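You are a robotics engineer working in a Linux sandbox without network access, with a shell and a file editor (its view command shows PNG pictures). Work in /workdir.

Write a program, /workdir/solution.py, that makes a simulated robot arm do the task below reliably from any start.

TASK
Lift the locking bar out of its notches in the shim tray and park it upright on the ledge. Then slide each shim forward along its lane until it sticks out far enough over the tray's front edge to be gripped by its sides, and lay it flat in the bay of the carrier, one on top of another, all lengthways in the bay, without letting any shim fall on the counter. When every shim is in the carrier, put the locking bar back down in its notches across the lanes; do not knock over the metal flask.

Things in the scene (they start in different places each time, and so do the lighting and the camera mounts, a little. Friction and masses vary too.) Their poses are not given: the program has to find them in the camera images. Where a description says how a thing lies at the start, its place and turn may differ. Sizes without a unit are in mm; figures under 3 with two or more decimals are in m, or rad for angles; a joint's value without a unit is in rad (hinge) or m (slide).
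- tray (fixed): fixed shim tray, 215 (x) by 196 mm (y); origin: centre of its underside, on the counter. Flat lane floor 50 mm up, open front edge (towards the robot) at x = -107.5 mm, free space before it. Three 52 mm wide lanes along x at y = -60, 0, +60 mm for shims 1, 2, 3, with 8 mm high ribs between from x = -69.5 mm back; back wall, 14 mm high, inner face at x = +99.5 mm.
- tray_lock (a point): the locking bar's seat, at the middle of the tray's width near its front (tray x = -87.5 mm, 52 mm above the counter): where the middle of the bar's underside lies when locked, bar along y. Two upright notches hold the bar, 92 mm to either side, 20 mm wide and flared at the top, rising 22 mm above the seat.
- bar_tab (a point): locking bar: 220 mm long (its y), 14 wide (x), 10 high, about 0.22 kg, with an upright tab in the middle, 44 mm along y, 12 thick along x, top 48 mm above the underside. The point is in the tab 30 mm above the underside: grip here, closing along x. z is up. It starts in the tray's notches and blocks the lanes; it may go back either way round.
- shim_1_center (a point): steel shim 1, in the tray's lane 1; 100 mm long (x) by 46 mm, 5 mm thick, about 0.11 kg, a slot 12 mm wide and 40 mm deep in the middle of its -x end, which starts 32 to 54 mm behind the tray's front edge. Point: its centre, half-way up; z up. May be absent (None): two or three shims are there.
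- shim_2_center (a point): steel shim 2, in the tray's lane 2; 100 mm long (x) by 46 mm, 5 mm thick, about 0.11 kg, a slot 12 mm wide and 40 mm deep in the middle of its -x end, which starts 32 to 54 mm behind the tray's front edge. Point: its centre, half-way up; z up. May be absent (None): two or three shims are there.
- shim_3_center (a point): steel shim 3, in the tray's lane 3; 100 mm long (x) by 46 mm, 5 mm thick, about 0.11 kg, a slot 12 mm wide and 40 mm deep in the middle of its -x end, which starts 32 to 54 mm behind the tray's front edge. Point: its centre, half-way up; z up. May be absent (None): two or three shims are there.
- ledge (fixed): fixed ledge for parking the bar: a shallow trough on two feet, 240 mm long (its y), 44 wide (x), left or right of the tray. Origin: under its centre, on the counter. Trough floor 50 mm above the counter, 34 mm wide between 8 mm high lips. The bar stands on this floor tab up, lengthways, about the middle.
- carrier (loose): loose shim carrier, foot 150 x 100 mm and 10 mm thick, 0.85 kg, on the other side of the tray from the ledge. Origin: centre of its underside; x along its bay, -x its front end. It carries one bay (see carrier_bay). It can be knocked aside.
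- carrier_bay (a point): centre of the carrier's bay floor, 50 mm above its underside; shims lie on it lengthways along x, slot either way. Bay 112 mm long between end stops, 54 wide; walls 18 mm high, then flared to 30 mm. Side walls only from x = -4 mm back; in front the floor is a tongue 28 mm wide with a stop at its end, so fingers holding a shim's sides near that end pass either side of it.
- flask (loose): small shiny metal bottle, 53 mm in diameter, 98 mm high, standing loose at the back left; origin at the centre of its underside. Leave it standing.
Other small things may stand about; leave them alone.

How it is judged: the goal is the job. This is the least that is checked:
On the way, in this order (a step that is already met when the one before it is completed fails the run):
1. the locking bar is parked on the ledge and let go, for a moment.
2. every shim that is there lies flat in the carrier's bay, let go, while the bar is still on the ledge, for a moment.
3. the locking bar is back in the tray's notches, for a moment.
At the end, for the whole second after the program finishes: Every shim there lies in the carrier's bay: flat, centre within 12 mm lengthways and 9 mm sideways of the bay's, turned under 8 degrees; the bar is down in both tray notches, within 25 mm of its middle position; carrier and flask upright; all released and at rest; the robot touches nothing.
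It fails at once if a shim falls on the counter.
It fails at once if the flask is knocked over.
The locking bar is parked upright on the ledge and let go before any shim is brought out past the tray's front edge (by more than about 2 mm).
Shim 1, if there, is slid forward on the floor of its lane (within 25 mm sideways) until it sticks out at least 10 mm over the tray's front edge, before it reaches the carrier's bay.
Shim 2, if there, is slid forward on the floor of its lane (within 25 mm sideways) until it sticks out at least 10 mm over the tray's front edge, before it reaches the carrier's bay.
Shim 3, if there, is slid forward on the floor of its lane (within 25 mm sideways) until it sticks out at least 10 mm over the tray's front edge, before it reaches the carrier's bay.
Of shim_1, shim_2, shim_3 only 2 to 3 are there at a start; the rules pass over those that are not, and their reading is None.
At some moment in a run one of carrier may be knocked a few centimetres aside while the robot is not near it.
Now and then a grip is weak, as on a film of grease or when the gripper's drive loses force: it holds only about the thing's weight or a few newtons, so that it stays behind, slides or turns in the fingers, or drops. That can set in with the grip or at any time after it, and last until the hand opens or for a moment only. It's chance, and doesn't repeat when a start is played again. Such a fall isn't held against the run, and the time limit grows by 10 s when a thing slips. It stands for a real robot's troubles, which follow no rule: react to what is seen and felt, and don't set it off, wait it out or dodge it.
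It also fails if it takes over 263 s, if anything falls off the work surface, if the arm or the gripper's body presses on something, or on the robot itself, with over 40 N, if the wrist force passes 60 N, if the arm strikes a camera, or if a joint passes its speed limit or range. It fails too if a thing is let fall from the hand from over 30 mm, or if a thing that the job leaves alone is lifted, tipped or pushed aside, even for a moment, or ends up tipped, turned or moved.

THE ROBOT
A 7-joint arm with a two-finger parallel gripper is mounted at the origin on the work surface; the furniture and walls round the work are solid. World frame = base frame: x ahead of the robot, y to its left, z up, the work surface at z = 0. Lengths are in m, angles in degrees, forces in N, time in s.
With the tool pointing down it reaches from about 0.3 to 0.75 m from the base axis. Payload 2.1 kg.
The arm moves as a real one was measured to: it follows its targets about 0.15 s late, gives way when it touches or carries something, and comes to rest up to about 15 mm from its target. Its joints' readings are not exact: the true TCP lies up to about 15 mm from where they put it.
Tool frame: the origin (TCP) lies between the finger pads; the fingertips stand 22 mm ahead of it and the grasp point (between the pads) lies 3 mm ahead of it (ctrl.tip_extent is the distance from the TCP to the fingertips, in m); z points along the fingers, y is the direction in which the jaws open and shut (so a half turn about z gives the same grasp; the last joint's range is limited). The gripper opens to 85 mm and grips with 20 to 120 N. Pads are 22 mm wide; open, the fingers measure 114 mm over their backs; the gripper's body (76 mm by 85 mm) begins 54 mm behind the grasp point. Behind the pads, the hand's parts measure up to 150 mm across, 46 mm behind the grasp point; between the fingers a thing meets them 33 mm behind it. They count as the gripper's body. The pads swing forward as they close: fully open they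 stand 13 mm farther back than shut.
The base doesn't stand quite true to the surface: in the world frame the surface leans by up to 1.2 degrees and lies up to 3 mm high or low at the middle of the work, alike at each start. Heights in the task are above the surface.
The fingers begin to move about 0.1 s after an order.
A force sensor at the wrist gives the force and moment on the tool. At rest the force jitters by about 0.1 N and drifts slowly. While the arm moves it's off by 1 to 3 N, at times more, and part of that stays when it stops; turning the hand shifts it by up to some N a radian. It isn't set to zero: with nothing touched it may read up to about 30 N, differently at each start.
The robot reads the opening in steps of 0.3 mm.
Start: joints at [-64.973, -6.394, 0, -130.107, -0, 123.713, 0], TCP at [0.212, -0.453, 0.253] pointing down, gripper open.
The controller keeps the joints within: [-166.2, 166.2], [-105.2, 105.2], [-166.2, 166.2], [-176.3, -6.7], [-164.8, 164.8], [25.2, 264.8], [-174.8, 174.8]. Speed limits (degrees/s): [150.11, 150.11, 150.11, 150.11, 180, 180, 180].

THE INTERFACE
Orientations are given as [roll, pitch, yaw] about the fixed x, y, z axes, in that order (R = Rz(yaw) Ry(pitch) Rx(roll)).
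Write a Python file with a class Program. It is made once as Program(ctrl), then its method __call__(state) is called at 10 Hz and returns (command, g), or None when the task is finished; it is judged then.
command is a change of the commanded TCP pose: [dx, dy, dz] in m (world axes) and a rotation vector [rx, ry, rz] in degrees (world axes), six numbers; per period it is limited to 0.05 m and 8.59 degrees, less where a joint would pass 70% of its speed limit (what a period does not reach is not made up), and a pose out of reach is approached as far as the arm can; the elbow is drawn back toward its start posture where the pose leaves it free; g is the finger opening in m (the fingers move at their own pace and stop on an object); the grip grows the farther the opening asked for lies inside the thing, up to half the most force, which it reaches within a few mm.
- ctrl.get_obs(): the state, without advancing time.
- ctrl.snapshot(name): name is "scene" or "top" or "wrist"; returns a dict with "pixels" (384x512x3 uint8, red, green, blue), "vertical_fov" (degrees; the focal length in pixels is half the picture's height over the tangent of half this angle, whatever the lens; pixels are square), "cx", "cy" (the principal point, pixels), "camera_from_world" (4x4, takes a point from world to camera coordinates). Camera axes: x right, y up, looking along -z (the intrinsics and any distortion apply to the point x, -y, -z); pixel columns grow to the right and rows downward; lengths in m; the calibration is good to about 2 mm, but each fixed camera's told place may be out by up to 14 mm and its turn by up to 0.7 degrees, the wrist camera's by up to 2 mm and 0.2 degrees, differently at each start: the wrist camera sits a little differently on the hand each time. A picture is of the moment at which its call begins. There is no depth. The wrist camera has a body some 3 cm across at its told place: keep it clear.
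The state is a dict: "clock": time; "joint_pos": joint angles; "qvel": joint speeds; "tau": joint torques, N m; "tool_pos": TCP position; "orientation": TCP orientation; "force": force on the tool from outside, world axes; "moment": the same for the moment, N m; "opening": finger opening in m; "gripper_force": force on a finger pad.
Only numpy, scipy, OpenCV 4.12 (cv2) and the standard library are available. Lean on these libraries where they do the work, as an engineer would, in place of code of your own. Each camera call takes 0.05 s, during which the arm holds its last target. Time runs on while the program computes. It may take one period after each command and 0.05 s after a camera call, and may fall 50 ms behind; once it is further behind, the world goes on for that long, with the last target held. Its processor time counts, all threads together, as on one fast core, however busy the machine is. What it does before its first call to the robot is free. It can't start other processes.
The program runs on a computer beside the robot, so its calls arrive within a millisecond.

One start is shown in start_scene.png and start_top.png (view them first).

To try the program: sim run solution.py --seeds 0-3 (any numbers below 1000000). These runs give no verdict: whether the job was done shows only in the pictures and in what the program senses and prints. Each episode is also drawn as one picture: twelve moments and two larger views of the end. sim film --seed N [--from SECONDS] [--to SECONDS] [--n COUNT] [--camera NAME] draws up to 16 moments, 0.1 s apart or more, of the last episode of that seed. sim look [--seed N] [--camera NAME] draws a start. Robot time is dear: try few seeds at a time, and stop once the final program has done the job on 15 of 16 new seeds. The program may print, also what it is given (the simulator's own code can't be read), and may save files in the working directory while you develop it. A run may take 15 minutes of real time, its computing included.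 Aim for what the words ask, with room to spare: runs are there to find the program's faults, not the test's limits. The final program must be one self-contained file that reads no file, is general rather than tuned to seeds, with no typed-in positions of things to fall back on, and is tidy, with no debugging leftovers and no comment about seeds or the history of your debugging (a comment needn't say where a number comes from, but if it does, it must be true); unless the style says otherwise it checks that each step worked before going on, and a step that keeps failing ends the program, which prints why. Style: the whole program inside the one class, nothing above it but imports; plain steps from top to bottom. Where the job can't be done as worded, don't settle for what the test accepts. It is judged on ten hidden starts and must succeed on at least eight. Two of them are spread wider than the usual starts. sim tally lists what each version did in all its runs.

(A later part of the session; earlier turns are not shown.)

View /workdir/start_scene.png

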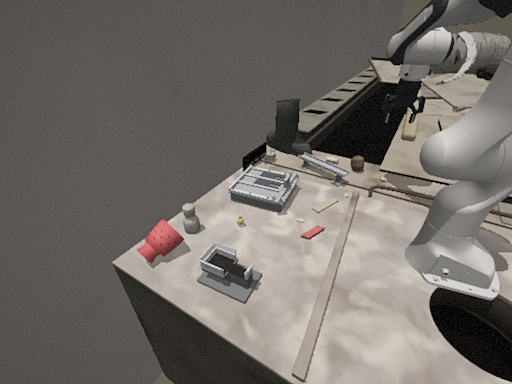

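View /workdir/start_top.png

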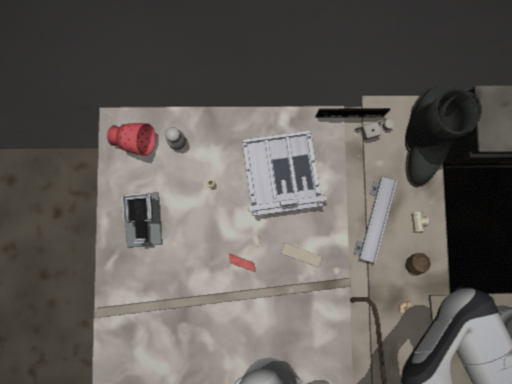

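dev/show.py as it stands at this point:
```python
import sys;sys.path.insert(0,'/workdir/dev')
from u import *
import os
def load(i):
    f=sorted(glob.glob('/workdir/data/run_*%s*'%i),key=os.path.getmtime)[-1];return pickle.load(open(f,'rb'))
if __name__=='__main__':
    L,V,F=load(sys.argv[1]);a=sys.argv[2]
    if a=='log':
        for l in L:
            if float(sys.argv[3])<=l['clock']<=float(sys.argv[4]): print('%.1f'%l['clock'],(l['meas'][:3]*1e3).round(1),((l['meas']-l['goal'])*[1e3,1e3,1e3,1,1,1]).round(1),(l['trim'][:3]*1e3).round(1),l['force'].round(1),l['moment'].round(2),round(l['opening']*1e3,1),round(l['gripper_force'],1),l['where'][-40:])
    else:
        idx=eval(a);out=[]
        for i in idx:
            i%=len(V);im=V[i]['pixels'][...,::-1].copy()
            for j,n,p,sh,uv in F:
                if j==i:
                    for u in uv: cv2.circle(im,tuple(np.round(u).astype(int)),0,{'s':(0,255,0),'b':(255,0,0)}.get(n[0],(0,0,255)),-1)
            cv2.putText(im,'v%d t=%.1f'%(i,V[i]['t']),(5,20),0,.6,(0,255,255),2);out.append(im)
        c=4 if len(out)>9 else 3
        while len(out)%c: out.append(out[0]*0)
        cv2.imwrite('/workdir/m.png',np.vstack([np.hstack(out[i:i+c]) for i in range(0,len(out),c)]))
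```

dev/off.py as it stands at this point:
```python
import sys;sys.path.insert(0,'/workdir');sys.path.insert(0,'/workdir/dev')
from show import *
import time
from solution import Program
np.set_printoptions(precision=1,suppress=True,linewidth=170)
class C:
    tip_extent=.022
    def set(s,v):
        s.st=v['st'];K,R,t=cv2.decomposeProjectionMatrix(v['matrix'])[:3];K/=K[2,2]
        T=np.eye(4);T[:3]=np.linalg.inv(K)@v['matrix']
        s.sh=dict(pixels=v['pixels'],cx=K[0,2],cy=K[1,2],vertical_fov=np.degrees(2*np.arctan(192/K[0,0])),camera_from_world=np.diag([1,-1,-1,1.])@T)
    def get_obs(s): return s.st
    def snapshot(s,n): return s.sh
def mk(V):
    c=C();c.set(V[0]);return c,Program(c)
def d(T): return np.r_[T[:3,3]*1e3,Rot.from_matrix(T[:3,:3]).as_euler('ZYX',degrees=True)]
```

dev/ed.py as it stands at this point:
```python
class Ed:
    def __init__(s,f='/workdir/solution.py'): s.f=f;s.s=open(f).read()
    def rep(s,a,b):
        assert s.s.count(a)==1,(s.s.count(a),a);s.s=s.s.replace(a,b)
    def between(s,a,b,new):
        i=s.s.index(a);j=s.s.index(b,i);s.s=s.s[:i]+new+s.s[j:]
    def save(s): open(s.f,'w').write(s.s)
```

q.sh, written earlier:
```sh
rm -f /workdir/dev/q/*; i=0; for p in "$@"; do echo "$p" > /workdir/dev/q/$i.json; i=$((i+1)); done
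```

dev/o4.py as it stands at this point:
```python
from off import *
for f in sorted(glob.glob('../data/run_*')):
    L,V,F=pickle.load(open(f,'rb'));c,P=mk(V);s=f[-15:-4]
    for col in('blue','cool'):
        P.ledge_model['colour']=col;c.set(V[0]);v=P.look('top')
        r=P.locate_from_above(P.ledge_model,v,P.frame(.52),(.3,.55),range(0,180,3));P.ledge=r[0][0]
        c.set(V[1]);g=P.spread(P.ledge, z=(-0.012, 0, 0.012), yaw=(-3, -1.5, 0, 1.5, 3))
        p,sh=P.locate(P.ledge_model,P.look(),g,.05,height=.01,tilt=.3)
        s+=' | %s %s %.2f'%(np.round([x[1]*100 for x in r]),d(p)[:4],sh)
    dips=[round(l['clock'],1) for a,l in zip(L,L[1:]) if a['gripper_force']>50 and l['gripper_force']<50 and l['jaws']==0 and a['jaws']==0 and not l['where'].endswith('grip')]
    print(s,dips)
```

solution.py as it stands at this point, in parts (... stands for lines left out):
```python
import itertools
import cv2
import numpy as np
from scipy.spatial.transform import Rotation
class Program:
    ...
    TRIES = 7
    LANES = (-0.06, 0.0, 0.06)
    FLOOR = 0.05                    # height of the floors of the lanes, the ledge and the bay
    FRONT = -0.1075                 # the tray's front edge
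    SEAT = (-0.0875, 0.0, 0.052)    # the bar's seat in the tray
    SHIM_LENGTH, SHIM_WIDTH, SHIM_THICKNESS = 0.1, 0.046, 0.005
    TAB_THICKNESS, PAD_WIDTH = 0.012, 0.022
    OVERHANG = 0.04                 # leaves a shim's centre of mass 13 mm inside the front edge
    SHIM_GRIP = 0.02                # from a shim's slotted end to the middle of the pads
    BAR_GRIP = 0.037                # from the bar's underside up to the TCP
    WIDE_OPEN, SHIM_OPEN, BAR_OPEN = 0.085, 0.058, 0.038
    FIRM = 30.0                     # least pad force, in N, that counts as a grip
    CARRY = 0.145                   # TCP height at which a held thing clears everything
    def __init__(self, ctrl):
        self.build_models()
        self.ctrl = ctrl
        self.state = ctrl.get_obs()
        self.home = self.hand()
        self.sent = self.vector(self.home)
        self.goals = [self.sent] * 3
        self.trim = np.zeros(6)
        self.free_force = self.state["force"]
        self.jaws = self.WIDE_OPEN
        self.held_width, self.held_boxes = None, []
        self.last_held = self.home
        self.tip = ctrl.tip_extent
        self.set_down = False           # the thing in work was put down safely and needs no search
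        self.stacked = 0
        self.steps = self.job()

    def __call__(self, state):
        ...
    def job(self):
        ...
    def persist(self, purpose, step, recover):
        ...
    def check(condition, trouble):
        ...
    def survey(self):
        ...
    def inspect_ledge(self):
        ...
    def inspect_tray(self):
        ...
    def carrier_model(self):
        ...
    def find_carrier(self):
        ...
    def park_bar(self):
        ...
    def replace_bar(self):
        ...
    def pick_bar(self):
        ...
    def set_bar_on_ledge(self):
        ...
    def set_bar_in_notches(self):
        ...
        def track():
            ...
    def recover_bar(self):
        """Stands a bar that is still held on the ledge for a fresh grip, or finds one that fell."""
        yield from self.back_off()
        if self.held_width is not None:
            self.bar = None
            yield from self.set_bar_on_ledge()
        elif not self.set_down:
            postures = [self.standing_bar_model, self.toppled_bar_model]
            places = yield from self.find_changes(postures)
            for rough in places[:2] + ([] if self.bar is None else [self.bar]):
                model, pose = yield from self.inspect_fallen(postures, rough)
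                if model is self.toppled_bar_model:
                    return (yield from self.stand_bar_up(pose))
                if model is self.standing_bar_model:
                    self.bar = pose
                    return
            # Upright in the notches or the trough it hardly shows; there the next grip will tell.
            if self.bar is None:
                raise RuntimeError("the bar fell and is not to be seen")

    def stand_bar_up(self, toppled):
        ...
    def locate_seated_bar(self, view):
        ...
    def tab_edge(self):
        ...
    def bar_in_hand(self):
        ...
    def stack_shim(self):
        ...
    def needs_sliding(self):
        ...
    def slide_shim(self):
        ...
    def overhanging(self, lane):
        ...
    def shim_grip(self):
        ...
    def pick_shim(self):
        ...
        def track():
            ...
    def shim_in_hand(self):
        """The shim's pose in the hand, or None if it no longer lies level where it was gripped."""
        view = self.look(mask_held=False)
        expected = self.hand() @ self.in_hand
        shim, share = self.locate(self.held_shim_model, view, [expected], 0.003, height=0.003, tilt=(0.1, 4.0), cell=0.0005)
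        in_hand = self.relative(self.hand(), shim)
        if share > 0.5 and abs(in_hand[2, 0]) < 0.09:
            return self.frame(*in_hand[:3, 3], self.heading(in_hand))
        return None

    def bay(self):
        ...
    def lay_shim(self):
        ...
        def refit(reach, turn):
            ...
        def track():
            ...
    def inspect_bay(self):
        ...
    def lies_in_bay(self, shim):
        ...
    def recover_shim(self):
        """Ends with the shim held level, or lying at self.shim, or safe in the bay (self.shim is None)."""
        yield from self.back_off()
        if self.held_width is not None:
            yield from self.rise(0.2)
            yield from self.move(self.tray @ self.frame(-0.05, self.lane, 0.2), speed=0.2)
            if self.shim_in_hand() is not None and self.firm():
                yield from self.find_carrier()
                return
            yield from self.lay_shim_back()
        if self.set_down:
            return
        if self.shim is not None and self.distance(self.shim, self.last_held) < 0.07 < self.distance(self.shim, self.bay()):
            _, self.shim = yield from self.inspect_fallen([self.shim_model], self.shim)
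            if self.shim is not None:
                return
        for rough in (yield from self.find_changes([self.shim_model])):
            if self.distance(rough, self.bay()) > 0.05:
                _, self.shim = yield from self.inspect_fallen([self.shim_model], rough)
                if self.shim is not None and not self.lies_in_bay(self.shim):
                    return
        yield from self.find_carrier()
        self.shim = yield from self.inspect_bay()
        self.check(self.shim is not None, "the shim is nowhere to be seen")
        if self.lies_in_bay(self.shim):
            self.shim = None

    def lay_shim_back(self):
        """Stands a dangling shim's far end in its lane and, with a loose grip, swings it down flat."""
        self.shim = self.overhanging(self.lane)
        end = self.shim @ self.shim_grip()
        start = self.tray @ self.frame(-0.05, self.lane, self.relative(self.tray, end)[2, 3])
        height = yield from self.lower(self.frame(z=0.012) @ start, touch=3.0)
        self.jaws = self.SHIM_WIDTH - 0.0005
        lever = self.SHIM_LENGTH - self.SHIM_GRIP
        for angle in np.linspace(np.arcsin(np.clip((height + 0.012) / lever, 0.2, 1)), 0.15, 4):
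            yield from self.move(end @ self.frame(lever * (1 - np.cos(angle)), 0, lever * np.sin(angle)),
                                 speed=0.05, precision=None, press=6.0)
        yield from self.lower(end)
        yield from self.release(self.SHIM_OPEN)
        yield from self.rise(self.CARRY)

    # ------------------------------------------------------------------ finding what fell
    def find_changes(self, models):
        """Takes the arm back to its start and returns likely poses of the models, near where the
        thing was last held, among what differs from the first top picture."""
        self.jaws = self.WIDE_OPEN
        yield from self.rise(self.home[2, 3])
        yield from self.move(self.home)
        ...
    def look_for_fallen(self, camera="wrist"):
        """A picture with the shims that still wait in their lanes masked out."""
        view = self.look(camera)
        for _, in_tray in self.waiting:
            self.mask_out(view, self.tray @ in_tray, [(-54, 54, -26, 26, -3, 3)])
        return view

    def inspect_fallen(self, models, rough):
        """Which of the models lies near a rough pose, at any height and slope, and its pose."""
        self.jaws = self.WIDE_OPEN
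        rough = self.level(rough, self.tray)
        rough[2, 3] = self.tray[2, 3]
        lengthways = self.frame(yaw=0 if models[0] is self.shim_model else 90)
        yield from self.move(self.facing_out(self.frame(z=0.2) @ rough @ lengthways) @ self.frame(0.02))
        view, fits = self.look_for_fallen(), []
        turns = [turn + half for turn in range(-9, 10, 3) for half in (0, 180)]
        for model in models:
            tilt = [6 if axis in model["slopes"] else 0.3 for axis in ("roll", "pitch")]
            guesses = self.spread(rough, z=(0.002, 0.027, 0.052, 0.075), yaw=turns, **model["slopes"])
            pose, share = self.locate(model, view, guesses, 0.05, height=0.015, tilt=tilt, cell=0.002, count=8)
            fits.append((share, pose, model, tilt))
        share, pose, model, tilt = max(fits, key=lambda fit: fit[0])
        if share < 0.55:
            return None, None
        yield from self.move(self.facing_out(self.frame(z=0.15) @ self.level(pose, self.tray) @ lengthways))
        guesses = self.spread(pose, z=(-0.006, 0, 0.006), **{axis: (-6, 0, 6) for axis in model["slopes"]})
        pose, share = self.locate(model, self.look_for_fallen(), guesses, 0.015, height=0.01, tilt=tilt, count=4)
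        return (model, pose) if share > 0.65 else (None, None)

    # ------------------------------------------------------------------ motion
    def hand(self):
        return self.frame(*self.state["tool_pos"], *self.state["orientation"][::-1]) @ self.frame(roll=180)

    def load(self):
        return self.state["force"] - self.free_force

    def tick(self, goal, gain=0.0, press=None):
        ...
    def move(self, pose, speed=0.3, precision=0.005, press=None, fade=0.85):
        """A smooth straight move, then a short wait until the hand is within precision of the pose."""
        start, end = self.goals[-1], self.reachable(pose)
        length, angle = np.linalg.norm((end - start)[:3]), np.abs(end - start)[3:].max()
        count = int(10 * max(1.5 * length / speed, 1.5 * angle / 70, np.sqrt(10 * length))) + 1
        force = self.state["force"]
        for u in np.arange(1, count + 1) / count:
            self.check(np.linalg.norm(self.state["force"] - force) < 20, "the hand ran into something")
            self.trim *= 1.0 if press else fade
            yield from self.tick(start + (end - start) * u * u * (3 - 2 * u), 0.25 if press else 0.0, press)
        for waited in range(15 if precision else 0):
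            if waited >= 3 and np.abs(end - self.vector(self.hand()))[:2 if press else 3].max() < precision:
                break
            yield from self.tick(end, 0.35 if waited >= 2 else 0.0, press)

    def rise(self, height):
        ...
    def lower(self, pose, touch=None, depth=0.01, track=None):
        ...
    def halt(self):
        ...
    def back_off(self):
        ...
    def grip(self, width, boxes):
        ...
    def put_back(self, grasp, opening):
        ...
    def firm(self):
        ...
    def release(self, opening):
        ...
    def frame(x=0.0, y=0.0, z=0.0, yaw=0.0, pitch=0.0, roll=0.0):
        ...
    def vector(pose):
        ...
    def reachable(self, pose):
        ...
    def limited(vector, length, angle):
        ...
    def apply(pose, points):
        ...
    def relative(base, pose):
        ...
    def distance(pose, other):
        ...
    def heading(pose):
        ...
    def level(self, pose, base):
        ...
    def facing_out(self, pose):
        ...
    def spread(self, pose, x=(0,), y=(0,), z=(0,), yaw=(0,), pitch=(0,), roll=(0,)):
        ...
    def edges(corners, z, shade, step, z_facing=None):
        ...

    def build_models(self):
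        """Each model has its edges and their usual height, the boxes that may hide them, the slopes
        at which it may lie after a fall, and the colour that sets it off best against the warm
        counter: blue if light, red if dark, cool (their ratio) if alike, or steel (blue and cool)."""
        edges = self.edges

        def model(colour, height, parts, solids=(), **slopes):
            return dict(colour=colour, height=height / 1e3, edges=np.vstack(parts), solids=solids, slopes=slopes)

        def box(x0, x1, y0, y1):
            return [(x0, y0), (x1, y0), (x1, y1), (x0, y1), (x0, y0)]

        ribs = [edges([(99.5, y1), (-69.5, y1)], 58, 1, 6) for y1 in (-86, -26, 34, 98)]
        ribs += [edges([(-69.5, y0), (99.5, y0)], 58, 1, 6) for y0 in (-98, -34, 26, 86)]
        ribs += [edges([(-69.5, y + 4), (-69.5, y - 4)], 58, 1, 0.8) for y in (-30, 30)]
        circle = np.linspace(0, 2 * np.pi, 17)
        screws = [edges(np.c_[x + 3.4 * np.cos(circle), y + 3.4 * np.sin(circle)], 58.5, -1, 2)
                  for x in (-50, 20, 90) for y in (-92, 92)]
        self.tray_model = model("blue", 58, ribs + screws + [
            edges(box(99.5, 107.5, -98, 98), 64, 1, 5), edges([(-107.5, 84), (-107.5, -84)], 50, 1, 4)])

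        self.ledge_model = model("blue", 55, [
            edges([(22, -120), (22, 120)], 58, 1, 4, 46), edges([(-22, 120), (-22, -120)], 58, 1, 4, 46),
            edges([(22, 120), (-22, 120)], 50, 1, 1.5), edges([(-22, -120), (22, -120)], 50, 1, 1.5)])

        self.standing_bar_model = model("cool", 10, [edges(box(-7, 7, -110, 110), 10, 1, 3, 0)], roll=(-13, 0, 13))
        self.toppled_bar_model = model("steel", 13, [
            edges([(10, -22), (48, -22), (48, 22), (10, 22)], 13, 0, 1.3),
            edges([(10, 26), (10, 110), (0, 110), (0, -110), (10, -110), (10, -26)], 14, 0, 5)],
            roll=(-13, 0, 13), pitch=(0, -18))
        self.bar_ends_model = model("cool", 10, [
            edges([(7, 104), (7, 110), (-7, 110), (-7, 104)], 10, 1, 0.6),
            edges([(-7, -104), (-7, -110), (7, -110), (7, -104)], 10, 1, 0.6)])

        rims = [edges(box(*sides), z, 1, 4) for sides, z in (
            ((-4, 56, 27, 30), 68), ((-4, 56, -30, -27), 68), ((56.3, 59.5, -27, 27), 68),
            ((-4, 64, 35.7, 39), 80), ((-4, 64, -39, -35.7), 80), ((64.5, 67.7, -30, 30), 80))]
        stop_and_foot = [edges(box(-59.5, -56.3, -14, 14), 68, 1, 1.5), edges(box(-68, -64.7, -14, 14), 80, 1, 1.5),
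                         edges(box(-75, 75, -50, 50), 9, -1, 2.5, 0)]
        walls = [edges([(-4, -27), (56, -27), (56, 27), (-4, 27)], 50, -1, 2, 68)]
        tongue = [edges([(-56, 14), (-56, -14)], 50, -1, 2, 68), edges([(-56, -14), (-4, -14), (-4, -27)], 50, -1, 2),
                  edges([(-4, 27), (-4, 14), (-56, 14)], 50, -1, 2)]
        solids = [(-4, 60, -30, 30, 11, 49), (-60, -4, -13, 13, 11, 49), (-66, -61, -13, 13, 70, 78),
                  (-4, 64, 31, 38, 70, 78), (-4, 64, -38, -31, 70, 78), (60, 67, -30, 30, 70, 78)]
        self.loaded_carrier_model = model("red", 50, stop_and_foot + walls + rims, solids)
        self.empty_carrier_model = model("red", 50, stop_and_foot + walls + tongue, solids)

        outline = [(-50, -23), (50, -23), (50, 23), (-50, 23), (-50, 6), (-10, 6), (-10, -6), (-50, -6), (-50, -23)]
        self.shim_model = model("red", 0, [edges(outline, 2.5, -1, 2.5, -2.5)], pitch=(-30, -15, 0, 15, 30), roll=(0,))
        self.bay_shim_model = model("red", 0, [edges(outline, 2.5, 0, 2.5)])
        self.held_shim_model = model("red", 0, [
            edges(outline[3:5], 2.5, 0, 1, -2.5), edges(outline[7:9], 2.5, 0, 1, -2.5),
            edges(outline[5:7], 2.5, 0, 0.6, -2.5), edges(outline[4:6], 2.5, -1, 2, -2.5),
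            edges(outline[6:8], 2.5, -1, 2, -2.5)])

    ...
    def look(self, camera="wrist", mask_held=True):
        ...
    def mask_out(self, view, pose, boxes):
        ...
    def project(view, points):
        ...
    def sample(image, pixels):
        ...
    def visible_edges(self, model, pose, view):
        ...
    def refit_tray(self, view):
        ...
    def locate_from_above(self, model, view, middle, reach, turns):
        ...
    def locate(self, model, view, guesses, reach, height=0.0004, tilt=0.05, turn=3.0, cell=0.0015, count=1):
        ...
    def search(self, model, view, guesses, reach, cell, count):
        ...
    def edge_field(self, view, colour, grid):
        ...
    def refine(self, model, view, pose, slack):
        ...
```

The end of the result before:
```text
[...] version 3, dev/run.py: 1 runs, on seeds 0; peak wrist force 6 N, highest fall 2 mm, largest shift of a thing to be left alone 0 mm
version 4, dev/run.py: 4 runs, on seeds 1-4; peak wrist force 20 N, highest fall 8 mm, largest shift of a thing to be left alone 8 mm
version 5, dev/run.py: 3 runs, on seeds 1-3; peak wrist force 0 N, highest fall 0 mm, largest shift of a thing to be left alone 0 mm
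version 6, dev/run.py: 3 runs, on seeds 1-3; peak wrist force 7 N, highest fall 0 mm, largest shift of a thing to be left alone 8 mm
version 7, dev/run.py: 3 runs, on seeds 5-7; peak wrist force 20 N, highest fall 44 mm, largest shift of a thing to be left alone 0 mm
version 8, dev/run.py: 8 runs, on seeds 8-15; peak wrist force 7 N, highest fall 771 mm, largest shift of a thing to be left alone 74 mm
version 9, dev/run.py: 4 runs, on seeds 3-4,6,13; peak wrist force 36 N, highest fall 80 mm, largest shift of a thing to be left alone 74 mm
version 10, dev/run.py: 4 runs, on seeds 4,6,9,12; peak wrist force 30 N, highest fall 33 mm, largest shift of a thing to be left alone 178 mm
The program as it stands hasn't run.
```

```bash
cd /workdir && ls -lt data/run_* | head -40; sim tally --help 2>&1 | head; ls; sim film --seed 13 --camera top --n 12
```

```text
-rw-r--r-- 1 agent agent 35588639 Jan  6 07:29 data/run_20383486943.pkl
-rw-r--r-- 1 agent agent 41971266 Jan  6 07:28 data/run_20383718571.pkl
-rw-r--r-- 1 agent agent 40833017 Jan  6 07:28 data/run_20383671235.pkl
-rw-r--r-- 1 agent agent 11679562 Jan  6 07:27 data/run_20383486946.pkl
-rw-r--r-- 1 agent agent 39120830 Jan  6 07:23 data/run_20021398469.pkl
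-rw-r--r-- 1 agent agent 43345259 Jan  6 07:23 data/run_20021153298.pkl
-rw-r--r-- 1 agent agent 42071773 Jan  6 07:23 data/run_20021172573.pkl
-rw-r--r-- 1 agent agent  6963149 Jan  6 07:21 data/run_20020990344.pkl
-rw-r--r-- 1 agent agent 45176963 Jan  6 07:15 data/run_19492290398.pkl
-rw-r--r-- 1 agent agent 42754872 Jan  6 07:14 data/run_19460906328.pkl
-rw-r--r-- 1 agent agent 45741931 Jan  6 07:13 data/run_19465724418.pkl
-rw-r--r-- 1 agent agent 45207340 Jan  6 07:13 data/run_19415673896.pkl
-rw-r--r-- 1 agent agent 48274682 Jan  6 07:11 data/run_19246235786.pkl
-rw-r--r-- 1 agent agent 45732085 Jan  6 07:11 data/run_19245880771.pkl
-rw-r--r-- 1 agent agent 42876336 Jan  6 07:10 data/run_19245907021.pkl
-rw-r--r-- 1 agent agent 32346083 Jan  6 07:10 data/run_19245879015.pkl
-rw-r--r-- 1 agent agent 37321997 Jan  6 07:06 data/run_19004756420.pkl
-rw-r--r-- 1 agent agent 29930913 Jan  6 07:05 data/run_19004471210.pkl
-rw-r--r-- 1 agent agent 27426512 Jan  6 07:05 data/run_19004662120.pkl
-rw-r--r-- 1 agent agent 42719752 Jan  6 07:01 data/run_18708753555.pkl
-rw-r--r-- 1 agent agent 34218526 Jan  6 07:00 data/run_18708921379.pkl
-rw-r--r-- 1 agent agent 32949257 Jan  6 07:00 data/run_18708585828.pkl
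-rw-r--r-- 1 agent agent 33540334 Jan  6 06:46 data/run_17796631447.pkl
-rw-r--r-- 1 agent agent 26257597 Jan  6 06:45 data/run_17796341087.pkl
-rw-r--r-- 1 agent agent 26217158 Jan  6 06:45 data/run_17796340395.pkl
-rw-r--r-- 1 agent agent 26258131 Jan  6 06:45 data/run_17796388225.pkl
-rw-r--r-- 1 agent agent 19688419 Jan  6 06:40 data/run_17513595490.pkl
usage: sim tally [-h] [program]

positional arguments:
  program

options:
  -h, --help  show this help message and exit
data
dev
m.png
m1.png
m2.png
m3.png
pics
solution.py
start_scene.png
start_top.png
picture: /workdir/pics/part_5_13.png
```

```bash
cd /workdir/dev && cat > o6.py <<'E'
from show import *
rows=[]
for f in sorted(glob.glob('../data/run_*')):
    try: L,V,F=pickle.load(open(f,'rb'))
    except Exception as e: continue
    T=[v for v in V if v.get('cam')=='top']
    if len(T)<2: continue
    a,b=T[0]['pixels'],T[-1]['pixels']
    im=np.hstack([a,b])[...,::-1].copy();cv2.putText(im,f[-15:-4],(5,25),0,.8,(0,255,255),2);rows.append(im);print(f)
for k in range(0,len(rows),8):
    r=rows[k:k+8]
    while len(r)<8:r.append(r[0]*0)
    cv2.imwrite('../t%d.png'%(k//8),np.vstack([np.hstack(r[i:i+2]) for i in range(0,8,2)]))
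E
python3 o6.py
```

View /workdir/pics/part_5_13.png

```text
../data/run_17513595490.pkl
../data/run_17796340395.pkl
../data/run_17796341087.pkl
../data/run_17796388225.pkl
../data/run_17796631447.pkl
../data/run_18708585828.pkl
../data/run_18708753555.pkl
../data/run_18708921379.pkl
../data/run_19004471210.pkl
../data/run_19004662120.pkl
../data/run_19004756420.pkl
../data/run_19245879015.pkl
../data/run_19245880771.pkl
../data/run_19245907021.pkl
../data/run_19246235786.pkl
../data/run_19415673896.pkl
../data/run_19460906328.pkl
../data/run_19465724418.pkl
../data/run_19492290398.pkl
../data/run_20020990344.pkl
../data/run_20021153298.pkl
../data/run_20021172573.pkl
../data/run_20021398469.pkl
../data/run_20383486943.pkl
../data/run_20383486946.pkl
../data/run_20383671235.pkl
../data/run_20383718571.pkl
```

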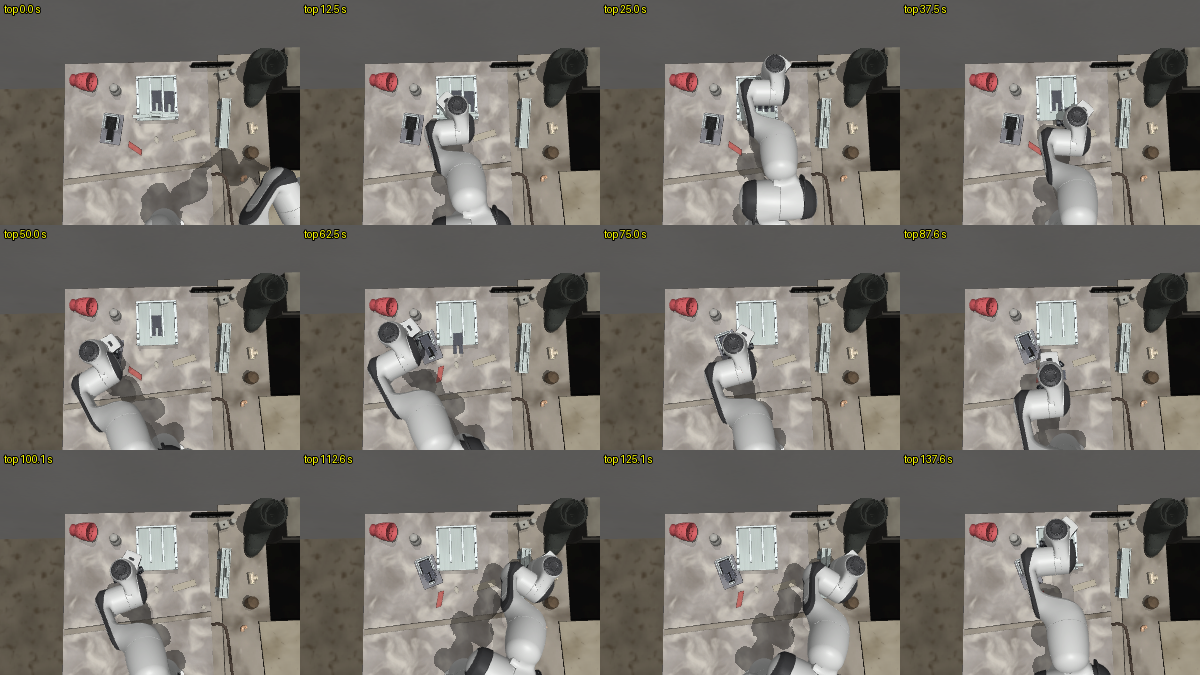

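```bash
cd /workdir && sim film --seed 13 --camera top --from 50 --to 61 --n 12
```

View /workdir/t0.png

```text
picture: /workdir/pics/part_6_13.png
```

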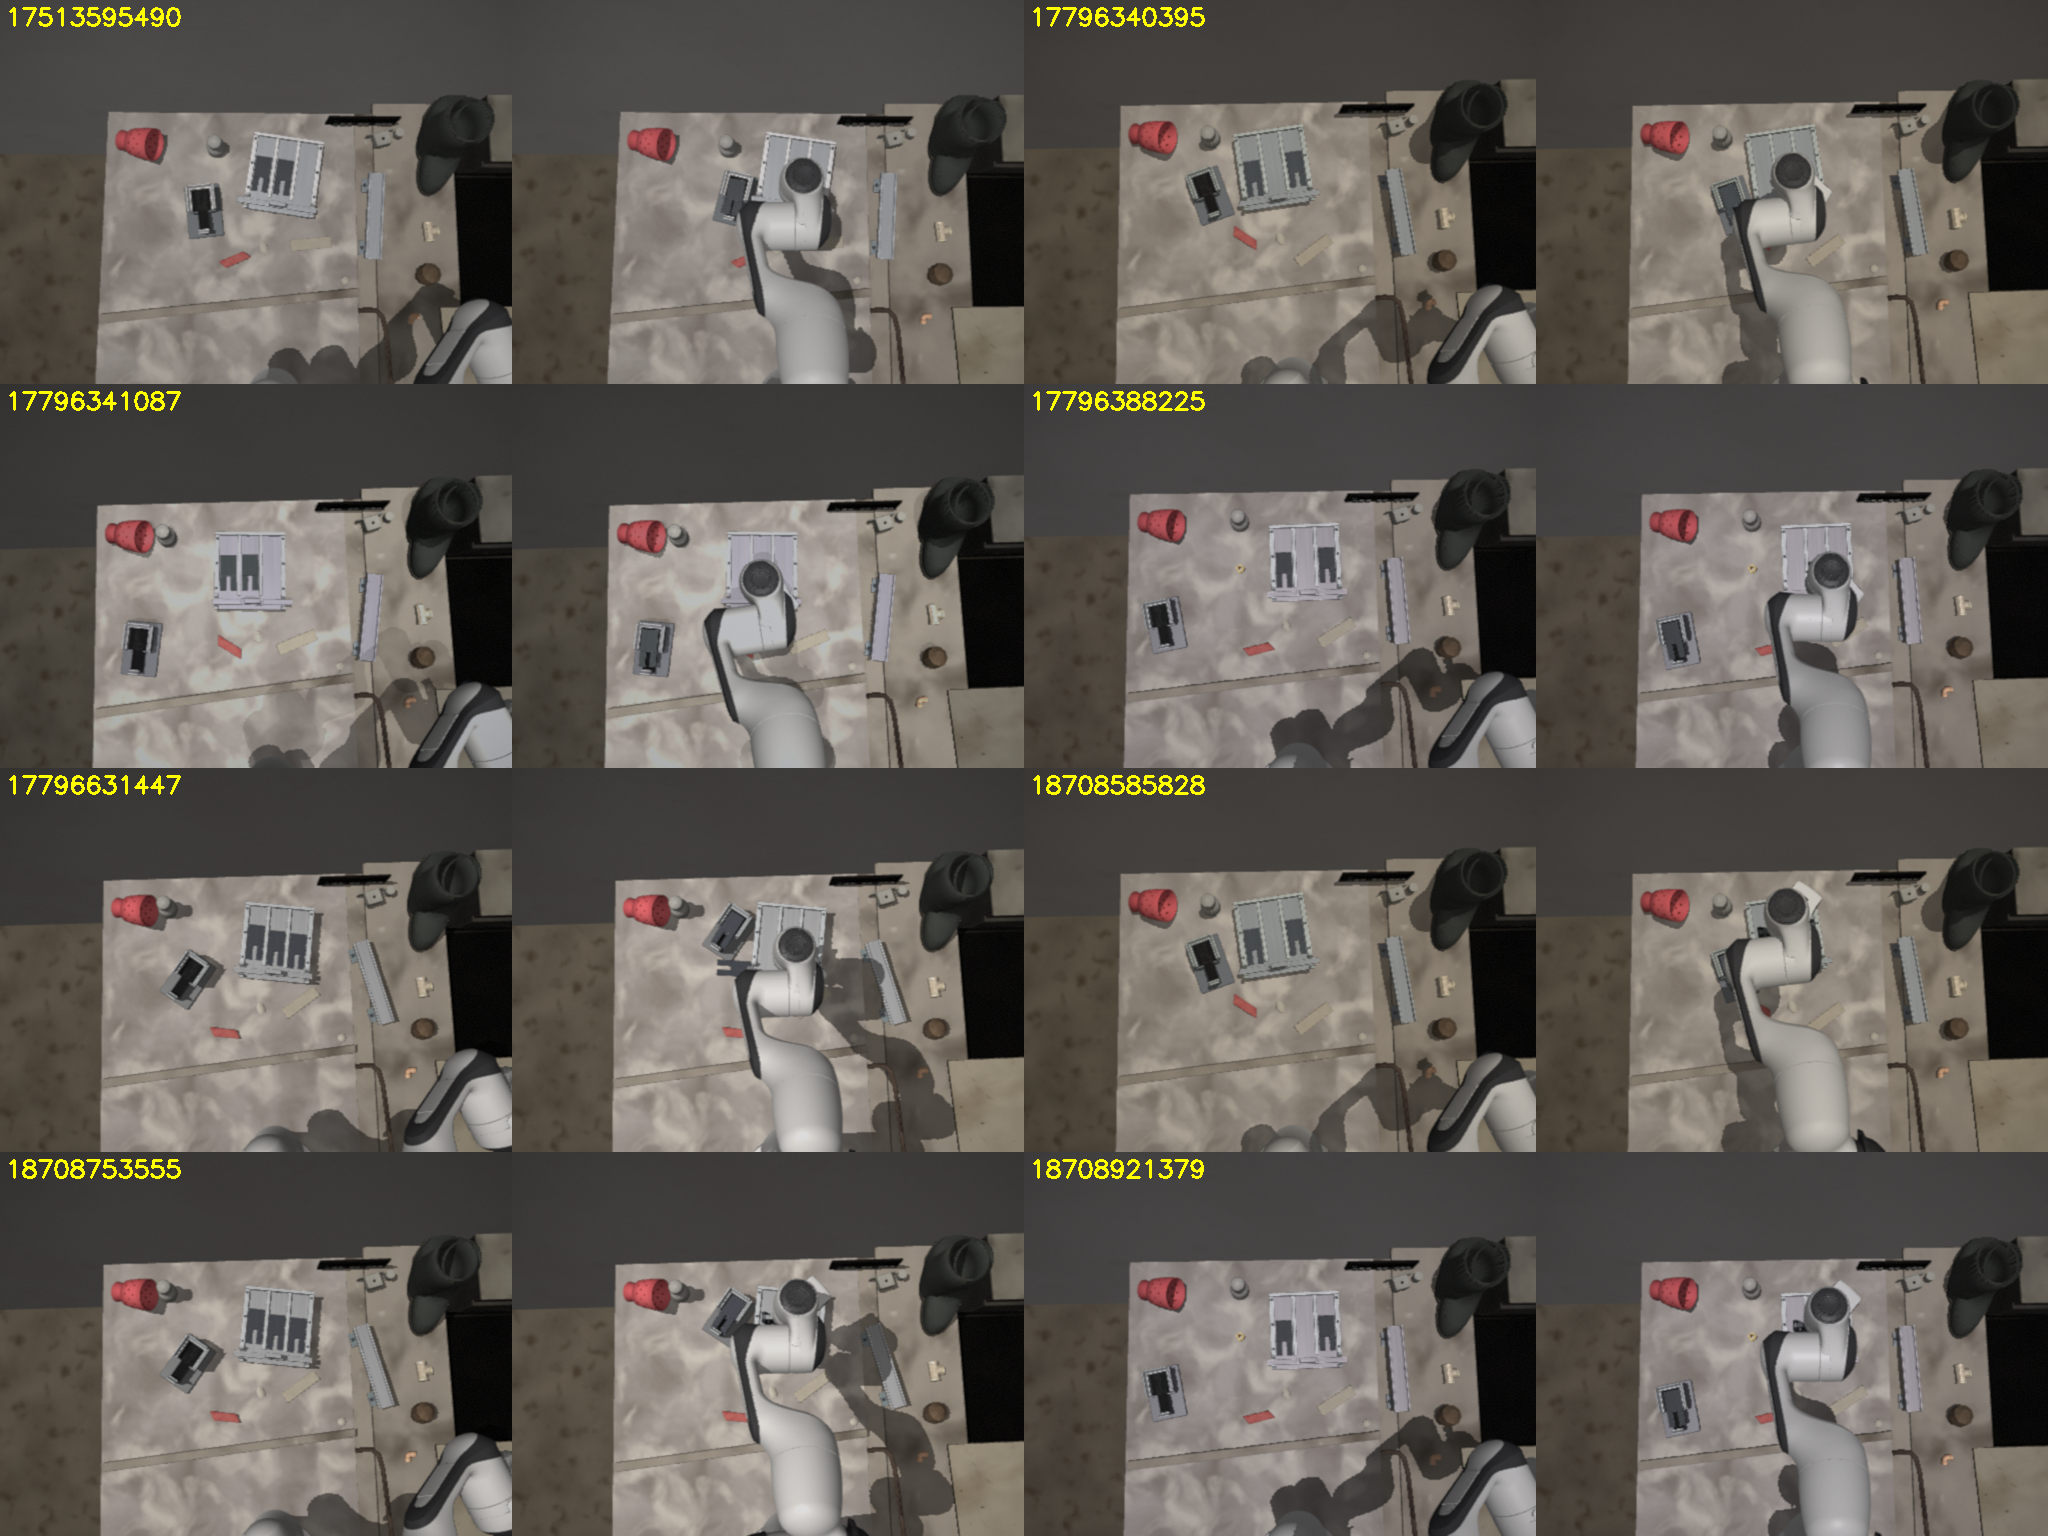

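View /workdir/pics/part_6_13.png

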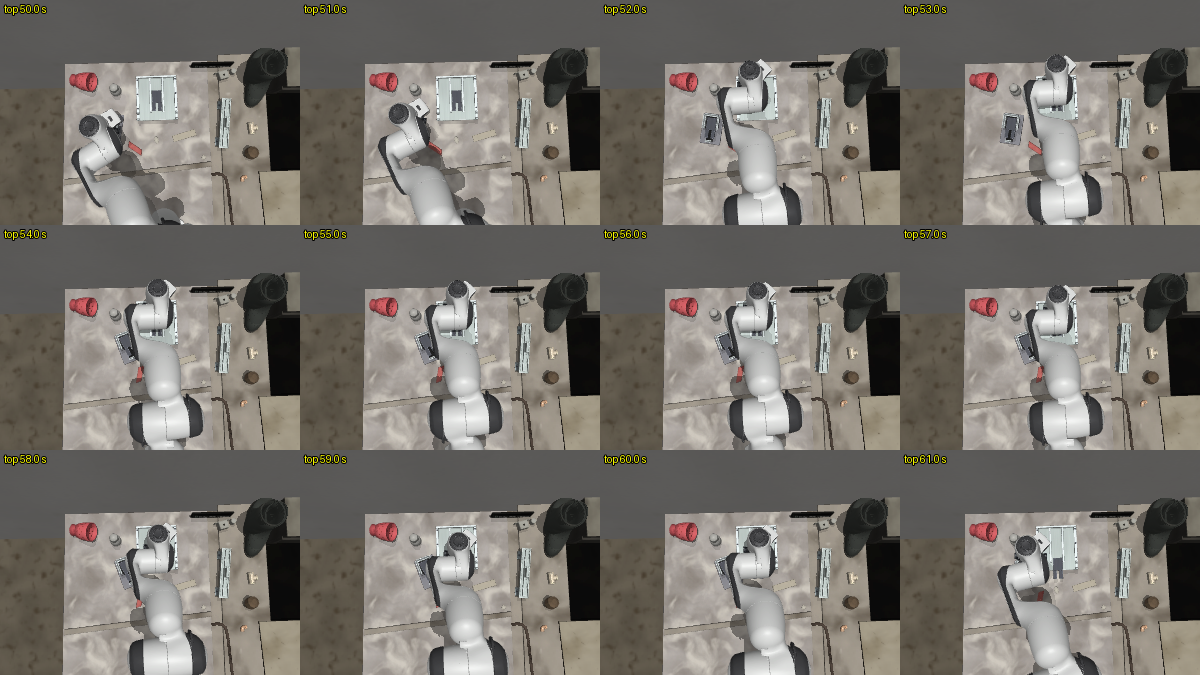

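```bash
cd /workdir/dev && cat > o7.py <<'E'
from off import *
for f in sorted(glob.glob('../data/run_*'))[11:]:
    L,V,F=pickle.load(open(f,'rb'))
    print(f[-15:-4],'held',[round(x[3],2) for x in F if x[1]=='held_shim_model'])
    t=[(x[0],x[1][:5],round(x[3],2)) for x in F if x[1] in('toppled_bar_model','standing_bar_model')]
    if t: print('     ',t)
E
python3 o7.py | sed 's/np.float64//g'; python3 show.py 20383671235 log 0 0; cd ..; python3 - <<'E'
import sys;sys.path.insert(0,'dev')
from show import *
for i in ('20383671235','20383486946','20383486943','20383718571'):
    L,V,F=load(i)
    w=[l for l in L if 'lay_shim_back' in l['where']]
    print(i,len(w))
    for l in w[::3][8:]: print('%.1f'%l['clock'],(l['meas'][:3]*1e3).round(1),l['force'].round(1),round(l['opening']*1e3,1),round(l['gripper_force'],1),l['where'][-20:])
E
```

```text
19245879015 held [(0.98), (0.98), (0.97), (0.98)]
19245880771 held [(0.98), (0.99), (0.98), (0.99)]
19245907021 held [(0.99), (0.98)]
19246235786 held [(0.98), (0.98), (0.98), (0.98), (0.98), (0.98)]
19415673896 held [(0.98), (0.98), (0.98), (0.98), (0.98), (0.98)]
19460906328 held [(0.98), (0.98), (0.98), (0.98)]
19465724418 held [(0.97), (0.99), (0.98), (0.99), (0.99), (0.99)]
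19492290398 held [(0.98), (0.98), (0.97), (0.98), (0.97), (0.98)]
20020990344 held []
20021153298 held [(0.99), (0.99), (0.84), (0.81), (0.99), (0.99)]
20021172573 held [(0.26), (0.96), (0.96), (0.98), (0.99), (0.99), (0.98)]
20021398469 held [(0.98), (0.98), (0.98), (0.98), (0.98), (0.98)]
20383486943 held [(0.98), (0.98), (0.98), (0.98)]
      [(8, 'stand', (0.54)), (8, 'toppl', (0.95)), (9, 'toppl', (0.95))]
20383486946 held []
      [(8, 'stand', (0.56)), (8, 'toppl', (0.97)), (9, 'toppl', (0.95)), (11, 'stand', (0.58)), (11, 'toppl', (0.95)), (12, 'toppl', (0.97)), (14, 'stand', (0.57)), (14, 'toppl', (0.97)), (15, 'toppl', (0.97))]
20383671235 held [(0.26), (0.99), (0.99), (0.51), (0.52), (0.52), (0.52), (0.49)]
20383718571 held [(0.98), (0.98), (0.15)]
0.0 [ 211.5 -453.   250.9] [-2.2 -1.8  0.4 -0.6  0.   0. ] [0. 0. 0.] [-5.8 -0.5 -1.7] [-0.02  0.15  0.05] 85.4 0.0 persist/inspect_ledge/move/tick
20383671235 107
107.1 [535.6  37.7 151.9] [-4.7 -1.  -2.8] 43.4 61.1 ack/lower/lower/tick
107.4 [535.4  37.7 145.1] [-4.6 -1.  -2.8] 43.4 61.1 ack/lower/lower/tick
107.7 [534.9  37.7 138.6] [-4.8 -0.4 -2.8] 43.4 61.1 ack/lower/lower/tick
108.0 [535.   37.2 132.1] [-4.7 -1.  -2.6] 43.4 61.1 ack/lower/lower/tick
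108.3 [535.2  37.2 125.4] [-4.9 -0.8 -2.5] 43.4 61.1 ack/lower/lower/tick
108.6 [535.2  37.1 118.8] [-4.9 -1.1 -2.5] 43.4 61.1 ack/lower/lower/tick
108.9 [535.1  37.2 112.2] [-4.9 -0.9 -2.5] 43.4 61.1 ack/lower/lower/tick
109.2 [535.1  37.3 105.6] [-4.8 -1.2 -2.8] 43.4 61.1 ack/lower/lower/tick
109.5 [536.1  37.4 100.6] [-4.8 -0.7 -0.2] 43.4 61.6 ack/lower/lower/tick
109.8 [536.1  37.3  97.6] [-4.9 -1.  -1. ] 45.4 10.7 _shim_back/move/tick
110.1 [532.8  37.4  94.5] [-4.1 -1.1 -0.8] 45.4 10.8 _shim_back/move/tick
110.4 [524.2  38.   92.7] [-3.9 -0.9 -1.9] 45.4 10.8 _shim_back/move/tick
110.7 [506.7  38.3  94.3] [-3.6 -1.1 -2.5] 45.4 10.7 _shim_back/move/tick
111.0 [490.2  38.6  95.7] [-4.5 -1.  -3. ] 45.4 10.7 _shim_back/move/tick
111.3 [477.5  39.1  98.2] [-4.1 -0.7 -3. ] 45.4 10.7 _shim_back/move/tick
111.6 [467.4  39.5  99.9] [-4.9 -0.5 -3.2] 45.4 10.7 _shim_back/move/tick
111.9 [462.4  39.5 100.1] [-4.8 -1.  -2.9] 45.4 10.7 _shim_back/move/tick
112.2 [459.5  39.2  97.3] [-4.6 -1.1 -3. ] 45.4 10.7 _shim_back/move/tick
112.5 [457.1  39.1  93.5] [-5.  -0.6 -2.7] 45.4 10.7 _shim_back/move/tick
112.8 [458.   39.2  87.6] [-4.9 -0.6 -0.8] 45.4 10.9 ack/lower/lower/tick
113.1 [457.4  39.1  81.3] [-4.4 -0.8 -0.5] 45.4 11.1 ack/lower/lower/tick
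113.4 [457.1  39.   78.4] [-4.2 -0.9 -0.1] 45.4 11.2 ack/lower/lower/tick
113.7 [456.9  38.9  75.4] [-5.  -0.4  0.1] 45.4 11.2 ack/lower/lower/tick
114.0 [457.1  38.9  72.2] [-5.1 -0.4 -0.4] 45.4 11.2 ay_shim_back/release
114.3 [457.   38.5  69.6] [-4.9 -0.7 -1.5] 58.0 0.0 ay_shim_back/release
114.6 [457.2  38.8  69.7] [-4.7 -0.9 -1.4] 58.0 0.0 _back/rise/move/tick
114.9 [461.9  40.8  83.4] [-5.1 -0.8 -2.4] 58.0 0.0 _back/rise/move/tick
115.2 [460.9  40.1 119.8] [-4.1 -1.3 -1.2] 58.0 0.0 _back/rise/move/tick
20383486946 0
20383486943 0
20383718571 93
65.5 [529.7 -21.1 154.9] [ 2.1  5.5 -2.6] 43.4 61.1 ack/lower/lower/tick
65.8 [529.7 -21.2 148.3] [ 2.1  6.2 -2.6] 43.4 61.1 ack/lower/lower/tick
66.1 [529.2 -20.9 141.7] [ 2.   5.8 -2.2] 43.4 61.1 ack/lower/lower/tick
66.4 [529.2 -20.8 135.1] [ 1.9  5.8 -2.7] 43.4 61.1 ack/lower/lower/tick
66.7 [529.9 -20.9 129.6] [ 1.6  6.1 -0.2] 43.4 61.3 ack/lower/lower/tick
67.0 [530.  -20.7 126.4] [0.7 6.  2.4] 43.4 61.7 _shim_back/move/tick
67.3 [527.9 -20.4 122.8] [ 2.3  5.8 -0.3] 45.4 11.6 _shim_back/move/tick
67.6 [521.4 -19.7 119.6] [ 3.1  6.2 -0.3] 45.4 11.7 _shim_back/move/tick
67.9 [504.2 -18.  121.4] [ 2.1  6.3 -2.4] 45.4 11.5 _shim_back/move/tick
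68.2 [486.9 -16.4 122.6] [ 1.7  6.  -2.6] 45.4 11.4 _shim_back/move/tick
68.5 [476.4 -15.4 125.1] [ 2.1  5.6 -2.5] 45.4 11.4 _shim_back/move/tick
68.8 [473.2 -15.1 127.2] [ 2.1  5.8 -2.5] 45.4 11.5 _shim_back/move/tick
69.1 [466.8 -14.8 119.7] [2.9 6.3 0.6] 45.4 11.7 _shim_back/move/tick
69.4 [465.1 -14.7 116.5] [4.3 6.1 0.2] 45.4 11.8 _shim_back/move/tick
69.7 [456.1 -14.3 104.8] [2.9 6.4 0.2] 45.4 12.1 _shim_back/move/tick
70.0 [453.7 -14.1  95.4] [2.7 6.6 0.8] 45.4 11.9 _shim_back/move/tick
70.3 [452.6 -14.1  85.5] [2.1 7.1 3.4] 45.4 10.3 ack/lower/lower/tick
70.6 [450.1 -14.4  78.5] [1.4 6.7 1.7] 45.4 7.9 ack/lower/lower/tick
70.9 [450.7 -14.8  73.6] [1.5 6.6 0.3] 45.4 5.0 ay_shim_back/release
71.2 [451.4 -15.2  69.9] [ 2.1  6.4 -1.9] 58.0 0.0 ay_shim_back/release
71.5 [451.7 -15.5  69.9] [ 2.1  6.1 -1.4] 58.0 0.0 _back/rise/move/tick
71.8 [454.7 -12.8  75.4] [ 1.7  6.4 -1.8] 58.0 0.0 _back/rise/move/tick
72.1 [457.4 -13.6 107.1] [ 2.8  6.5 -1.3] 58.0 0.0 _back/rise/move/tick
```

```bash
cd /workdir && python3 - <<'E'
import sys;sys.path.insert(0,'dev')
from ed import Ed
e=Ed()
s=open('solution.py').read()
a=s.index('    def lay_shim_back(self):');b=s.index('    # ------------------------------------------------------------------ finding what fell')
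s=s[:a]+'''    def lay_shim_back(self):
        """Stands a dangling shim's far end deep in its lane and, with a loose grip, swings it down
        until the fingertips are just above the ribs."""
        self.shim = self.tray @ self.frame(-0.015, self.lane, self.FLOOR + self.SHIM_THICKNESS / 2)
        end, swing = self.frame(z=0.013) @ self.shim @ self.shim_grip(), 0.055
        height = yield from self.lower(end @ self.frame(swing), touch=3.0, depth=0.0)
        self.jaws = self.SHIM_WIDTH - 0.0005
        for angle in np.radians([30, 60, 90]):
            yield from self.move(end @ self.frame(swing * (1 - np.sin(angle)), 0, height * np.cos(angle)),
                                 speed=0.05, precision=0.003, press=6.0)
        yield from self.release(self.SHIM_OPEN)
        yield from self.rise(self.CARRY)

'''+s[b:]
a=s.index('    def inspect_fallen(self');b=s.index('    # ------------------------------------------------------------------ motion')
s=s[:a]+'''    def inspect_fallen(self, models, rough):
        """Which of the models lies near a rough pose, at any height and slope, and its pose.
        The first look finds it; the second, from right above it, must confirm it."""
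        self.jaws = self.WIDE_OPEN
        lengthways = self.frame(yaw=0 if models[0] is self.shim_model else 90)
        turns = [turn + half for turn in range(-9, 10, 3) for half in (0, 180)]
        pose, height = rough, 0.2
        for reach, sureness in ((0.05, 0.75), (0.025, 1.0)):
            below = self.level(pose, self.tray)
            below[2, 3] = self.tray[2, 3]
            yield from self.move(self.facing_out(self.frame(z=height) @ below @ lengthways) @ self.frame(0.01))
            view, fits = self.look_for_fallen(), []
            for model in models:
                tilt = [6 if axis in model["slopes"] else 0.3 for axis in ("roll", "pitch")]
                guesses = self.spread(below, z=(0.002, 0.027, 0.052, 0.075), yaw=turns, **model["slopes"])
                pose, share = self.locate(model, view, guesses, reach, height=0.015, tilt=tilt, cell=0.002, count=8)
                if share > sureness * model["convincing"]:
                    fits.append((share, pose, model))
            if not fits:
                return None, None
            _, pose, model = max(fits, key=lambda fit: fit[0])
            height = pose[2, 3] - self.tray[2, 3] + 0.15
        return model, pose

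'''+s[b:]
def rep(a,b):
    global s
    assert s.count(a)==1,a
    s=s.replace(a,b)
rep('''        if share > 0.5 and abs(in_hand[2, 0]) < 0.09:''','''        if share > 0.72 and abs(in_hand[2, 0]) < 0.09:''')
rep('''        """Each model has its edges and their usual height, the boxes that may hide them, the slopes
        at which it may lie after a fall, and the colour that sets it off best against the warm
        counter: blue if light, red if dark, cool (their ratio) if alike, or steel (blue and cool)."""''',
'''        """Each model has its edges and their usual height, the boxes that may hide them, the slopes
        at which it may lie after a fall, the share of edges that is convincing then, and the colour
        that sets it off best against the warm counter: blue if light, red if dark, cool (their
        ratio) if alike, or steel (blue and cool)."""''')
rep('''        def model(colour, height, parts, solids=(), **slopes):
            return dict(colour=colour, height=height / 1e3, edges=np.vstack(parts), solids=solids, slopes=slopes)''',
'''        def model(colour, height, parts, solids=(), convincing=0.65, **slopes):
            return dict(colour=colour, height=height / 1e3, edges=np.vstack(parts), solids=solids,
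                        convincing=convincing, slopes=slopes)''')
rep('''            roll=(-13, 0, 13), pitch=(0, -18))''','''            convincing=0.85, roll=(-13, 0, 13), pitch=(0, -18))''')
rep('''        force = self.state["force"]
        for u in np.arange(1, count + 1) / count:
            self.check(np.linalg.norm(self.state["force"] - force) < 20, "the hand ran into something")''',
'''        harmless = np.array([self.state["force"], self.free_force])
        for u in np.arange(1, count + 1) / count:
            self.check(np.linalg.norm(self.state["force"] - harmless, axis=1).min() < 20, "the hand ran into something")''')
open('solution.py','w').write(s)
E
sh dev/q.sh "[[2,4.0,2.2,0.1]]" "[[2,5.5,2.2,0.3]]" "[[3,5.0,2.3,3.0]]" "[[2,1.6,2.3,0.6]]"; VERB=1 python3 dev/mk.py dev/inj.py; sim run dev/run.py --seeds 4,6,9,12 | grep -v "v2 shim_model .* 0\.[23][0-9]*$" | grep -v lowered
```

```text
seed 4: ran (121.8 s, 4.3 s of it while the program computed)
  peaks (forces smoothed over 0.04 s; joint_speed as a share of its limit): {'wrist_N': 25.86, 'joint_speed': 0.38}
  printed:
    PLAN [[2, 1.6, 2.3, 0.6]]
    ID 20979204199
    6.3     bar [-0.3 -7.4 -0.2 -0.   0.   0. ] 0.99
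    42.6 INJECT [2, 1.6, 2.3, 0.6] persist/stack_shim/lay_shim/move/tick [0.46 0.04 0.15]
           43.7 61.1
           43.7 61.1
           46.1 0.9
           46.1 0.0
           46.1 0.0
           46.1 0.0
    43 s, trying to stack a shim: the fingers lost their hold
    72.0     bay [ 1.  -0.7  1.4  0.3 -0.   0. ] 0.98
    100.0     bay [ 0.8 -1.   2.3 -0.3 -0.  -0. ] 0.93
    120.3     bar [ 1.7  1.4 -0.1 -0.1  0.   0. ] 0.99
    Done at 120 s: 2 shims stacked, bar back in its notches
seed 6: ran (102.22 s, 2.38 s of it while the program computed)
  peaks (forces smoothed over 0.04 s; joint_speed as a share of its limit): {'wrist_N': 5.26, 'joint_speed': 0.48}
  printed:
    PLAN [[2, 4.0, 2.2, 0.1]]
    ID 20979018189
    6.0     bar [-0.4 -7.9 -0.2 -0.1 -0.  -0. ] 0.99
    46.1 INJECT [2, 4.0, 2.2, 0.1] persist/stack_shim/lay_shim/move/tick [0.42 0.24 0.14]
           43.7 61.5
    52.9     bay [ 0.7 -1.   0.7 -0.1 -0.   0. ] 1.0
    81.3     bay [ 1.9 -0.7  1.4  0.5 -0.   0. ] 0.97
    100.7     bar [ 0.1  1.7  0.  -0.1  0.   0. ] 1.0
    Done at 101 s: 2 shims stacked, bar back in its notches
seed 9: ran (140.28 s, 3.98 s of it while the program computed)
  peaks (forces smoothed over 0.04 s; joint_speed as a share of its limit): {'wrist_N': 5.97, 'joint_speed': 0.38}
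  printed:
    PLAN [[2, 5.5, 2.2, 0.3]]
    ID 20979018158
    6.3     bar [-0.1 -4.3 -0.1 -0.2 -0.   0. ] 1.0
    44.7 v17 empty_carrier_model [395.5 205.8   1.2  15.    0.2  -1. ] 0.23
    46.6 INJECT [2, 5.5, 2.2, 0.3] persist/stack_shim/lay_shim/find_carrier/move/tick [0.42 0.22 0.17]
           43.7 61.4
           43.7 61.4
           46.1 1.7
    49 s, trying to stack a shim: the shim stopped 60 mm above its place
    53.0 v21 held_shim_model [569.4 -23.3 185.1  -0.2  -1.2  -2. ] 0.38
    53.0     in hand False [ 26.1   3.3 -15.6  -0.3   0.2  -0. ] 0.38 65
    91.8     bay [ 0.3 -1.3  0.4 -0.4 -0.  -0. ] 0.95
    119.3     bay [ 1.1 -1.2  0.9 -0.1 -0.   0. ] 0.95
    138.8     bar [ 1.   1.5 -0.1 -0.2 -0.   0. ] 0.99
    Done at 139 s: 2 shims stacked, bar back in its notches
seed 12: ran (145.26 s, 3.91 s of it while the program computed)
  peaks (forces smoothed over 0.04 s; joint_speed as a share of its limit): {'wrist_N': 5.7, 'joint_speed': 0.38}
  printed:
    PLAN [[3, 5.0, 2.3, 3.0]]
    ID 20979045332
    6.3     bar [-0.3 -4.2 -0.1 -0.   0.   0. ] 0.99
    54.4     bay [ 0.1 -0.7  2.2  0.1 -0.   0. ] 1.0
    78.4 INJECT [3, 5.0, 2.3, 3.0] persist/stack_shim/lay_shim/lower/lower/tick [0.42 0.43 0.13]
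           43.7 63.7
           43.7 63.7
           46.1 0.0
           46.1 0.0
           46.1 0.0
           46.1 0.0
           46.1 0.0
    83.6     bay [-2.9  0.2  2.3 -4.8 -0.  -0. ] 0.9
    103 s, trying to stack a shim: the fingers lost their hold
    123.1     bay [-0.7 -0.2  1.6 -0.2 -0.  -0. ] 0.93
    143.8     bar [ 0.5  1.2 -0.  -0.2  0.   0. ] 0.97
    Done at 144 s: 3 shims stacked, bar back in its notches
seed 4 drawn, picture: /workdir/pics/film_36_4.png
seed 6 drawn, picture: /workdir/pics/film_36_6.png
seed 9 drawn, picture: /workdir/pics/film_36_9.png
seed 12 drawn, picture: /workdir/pics/film_36_12.png
4 run
```

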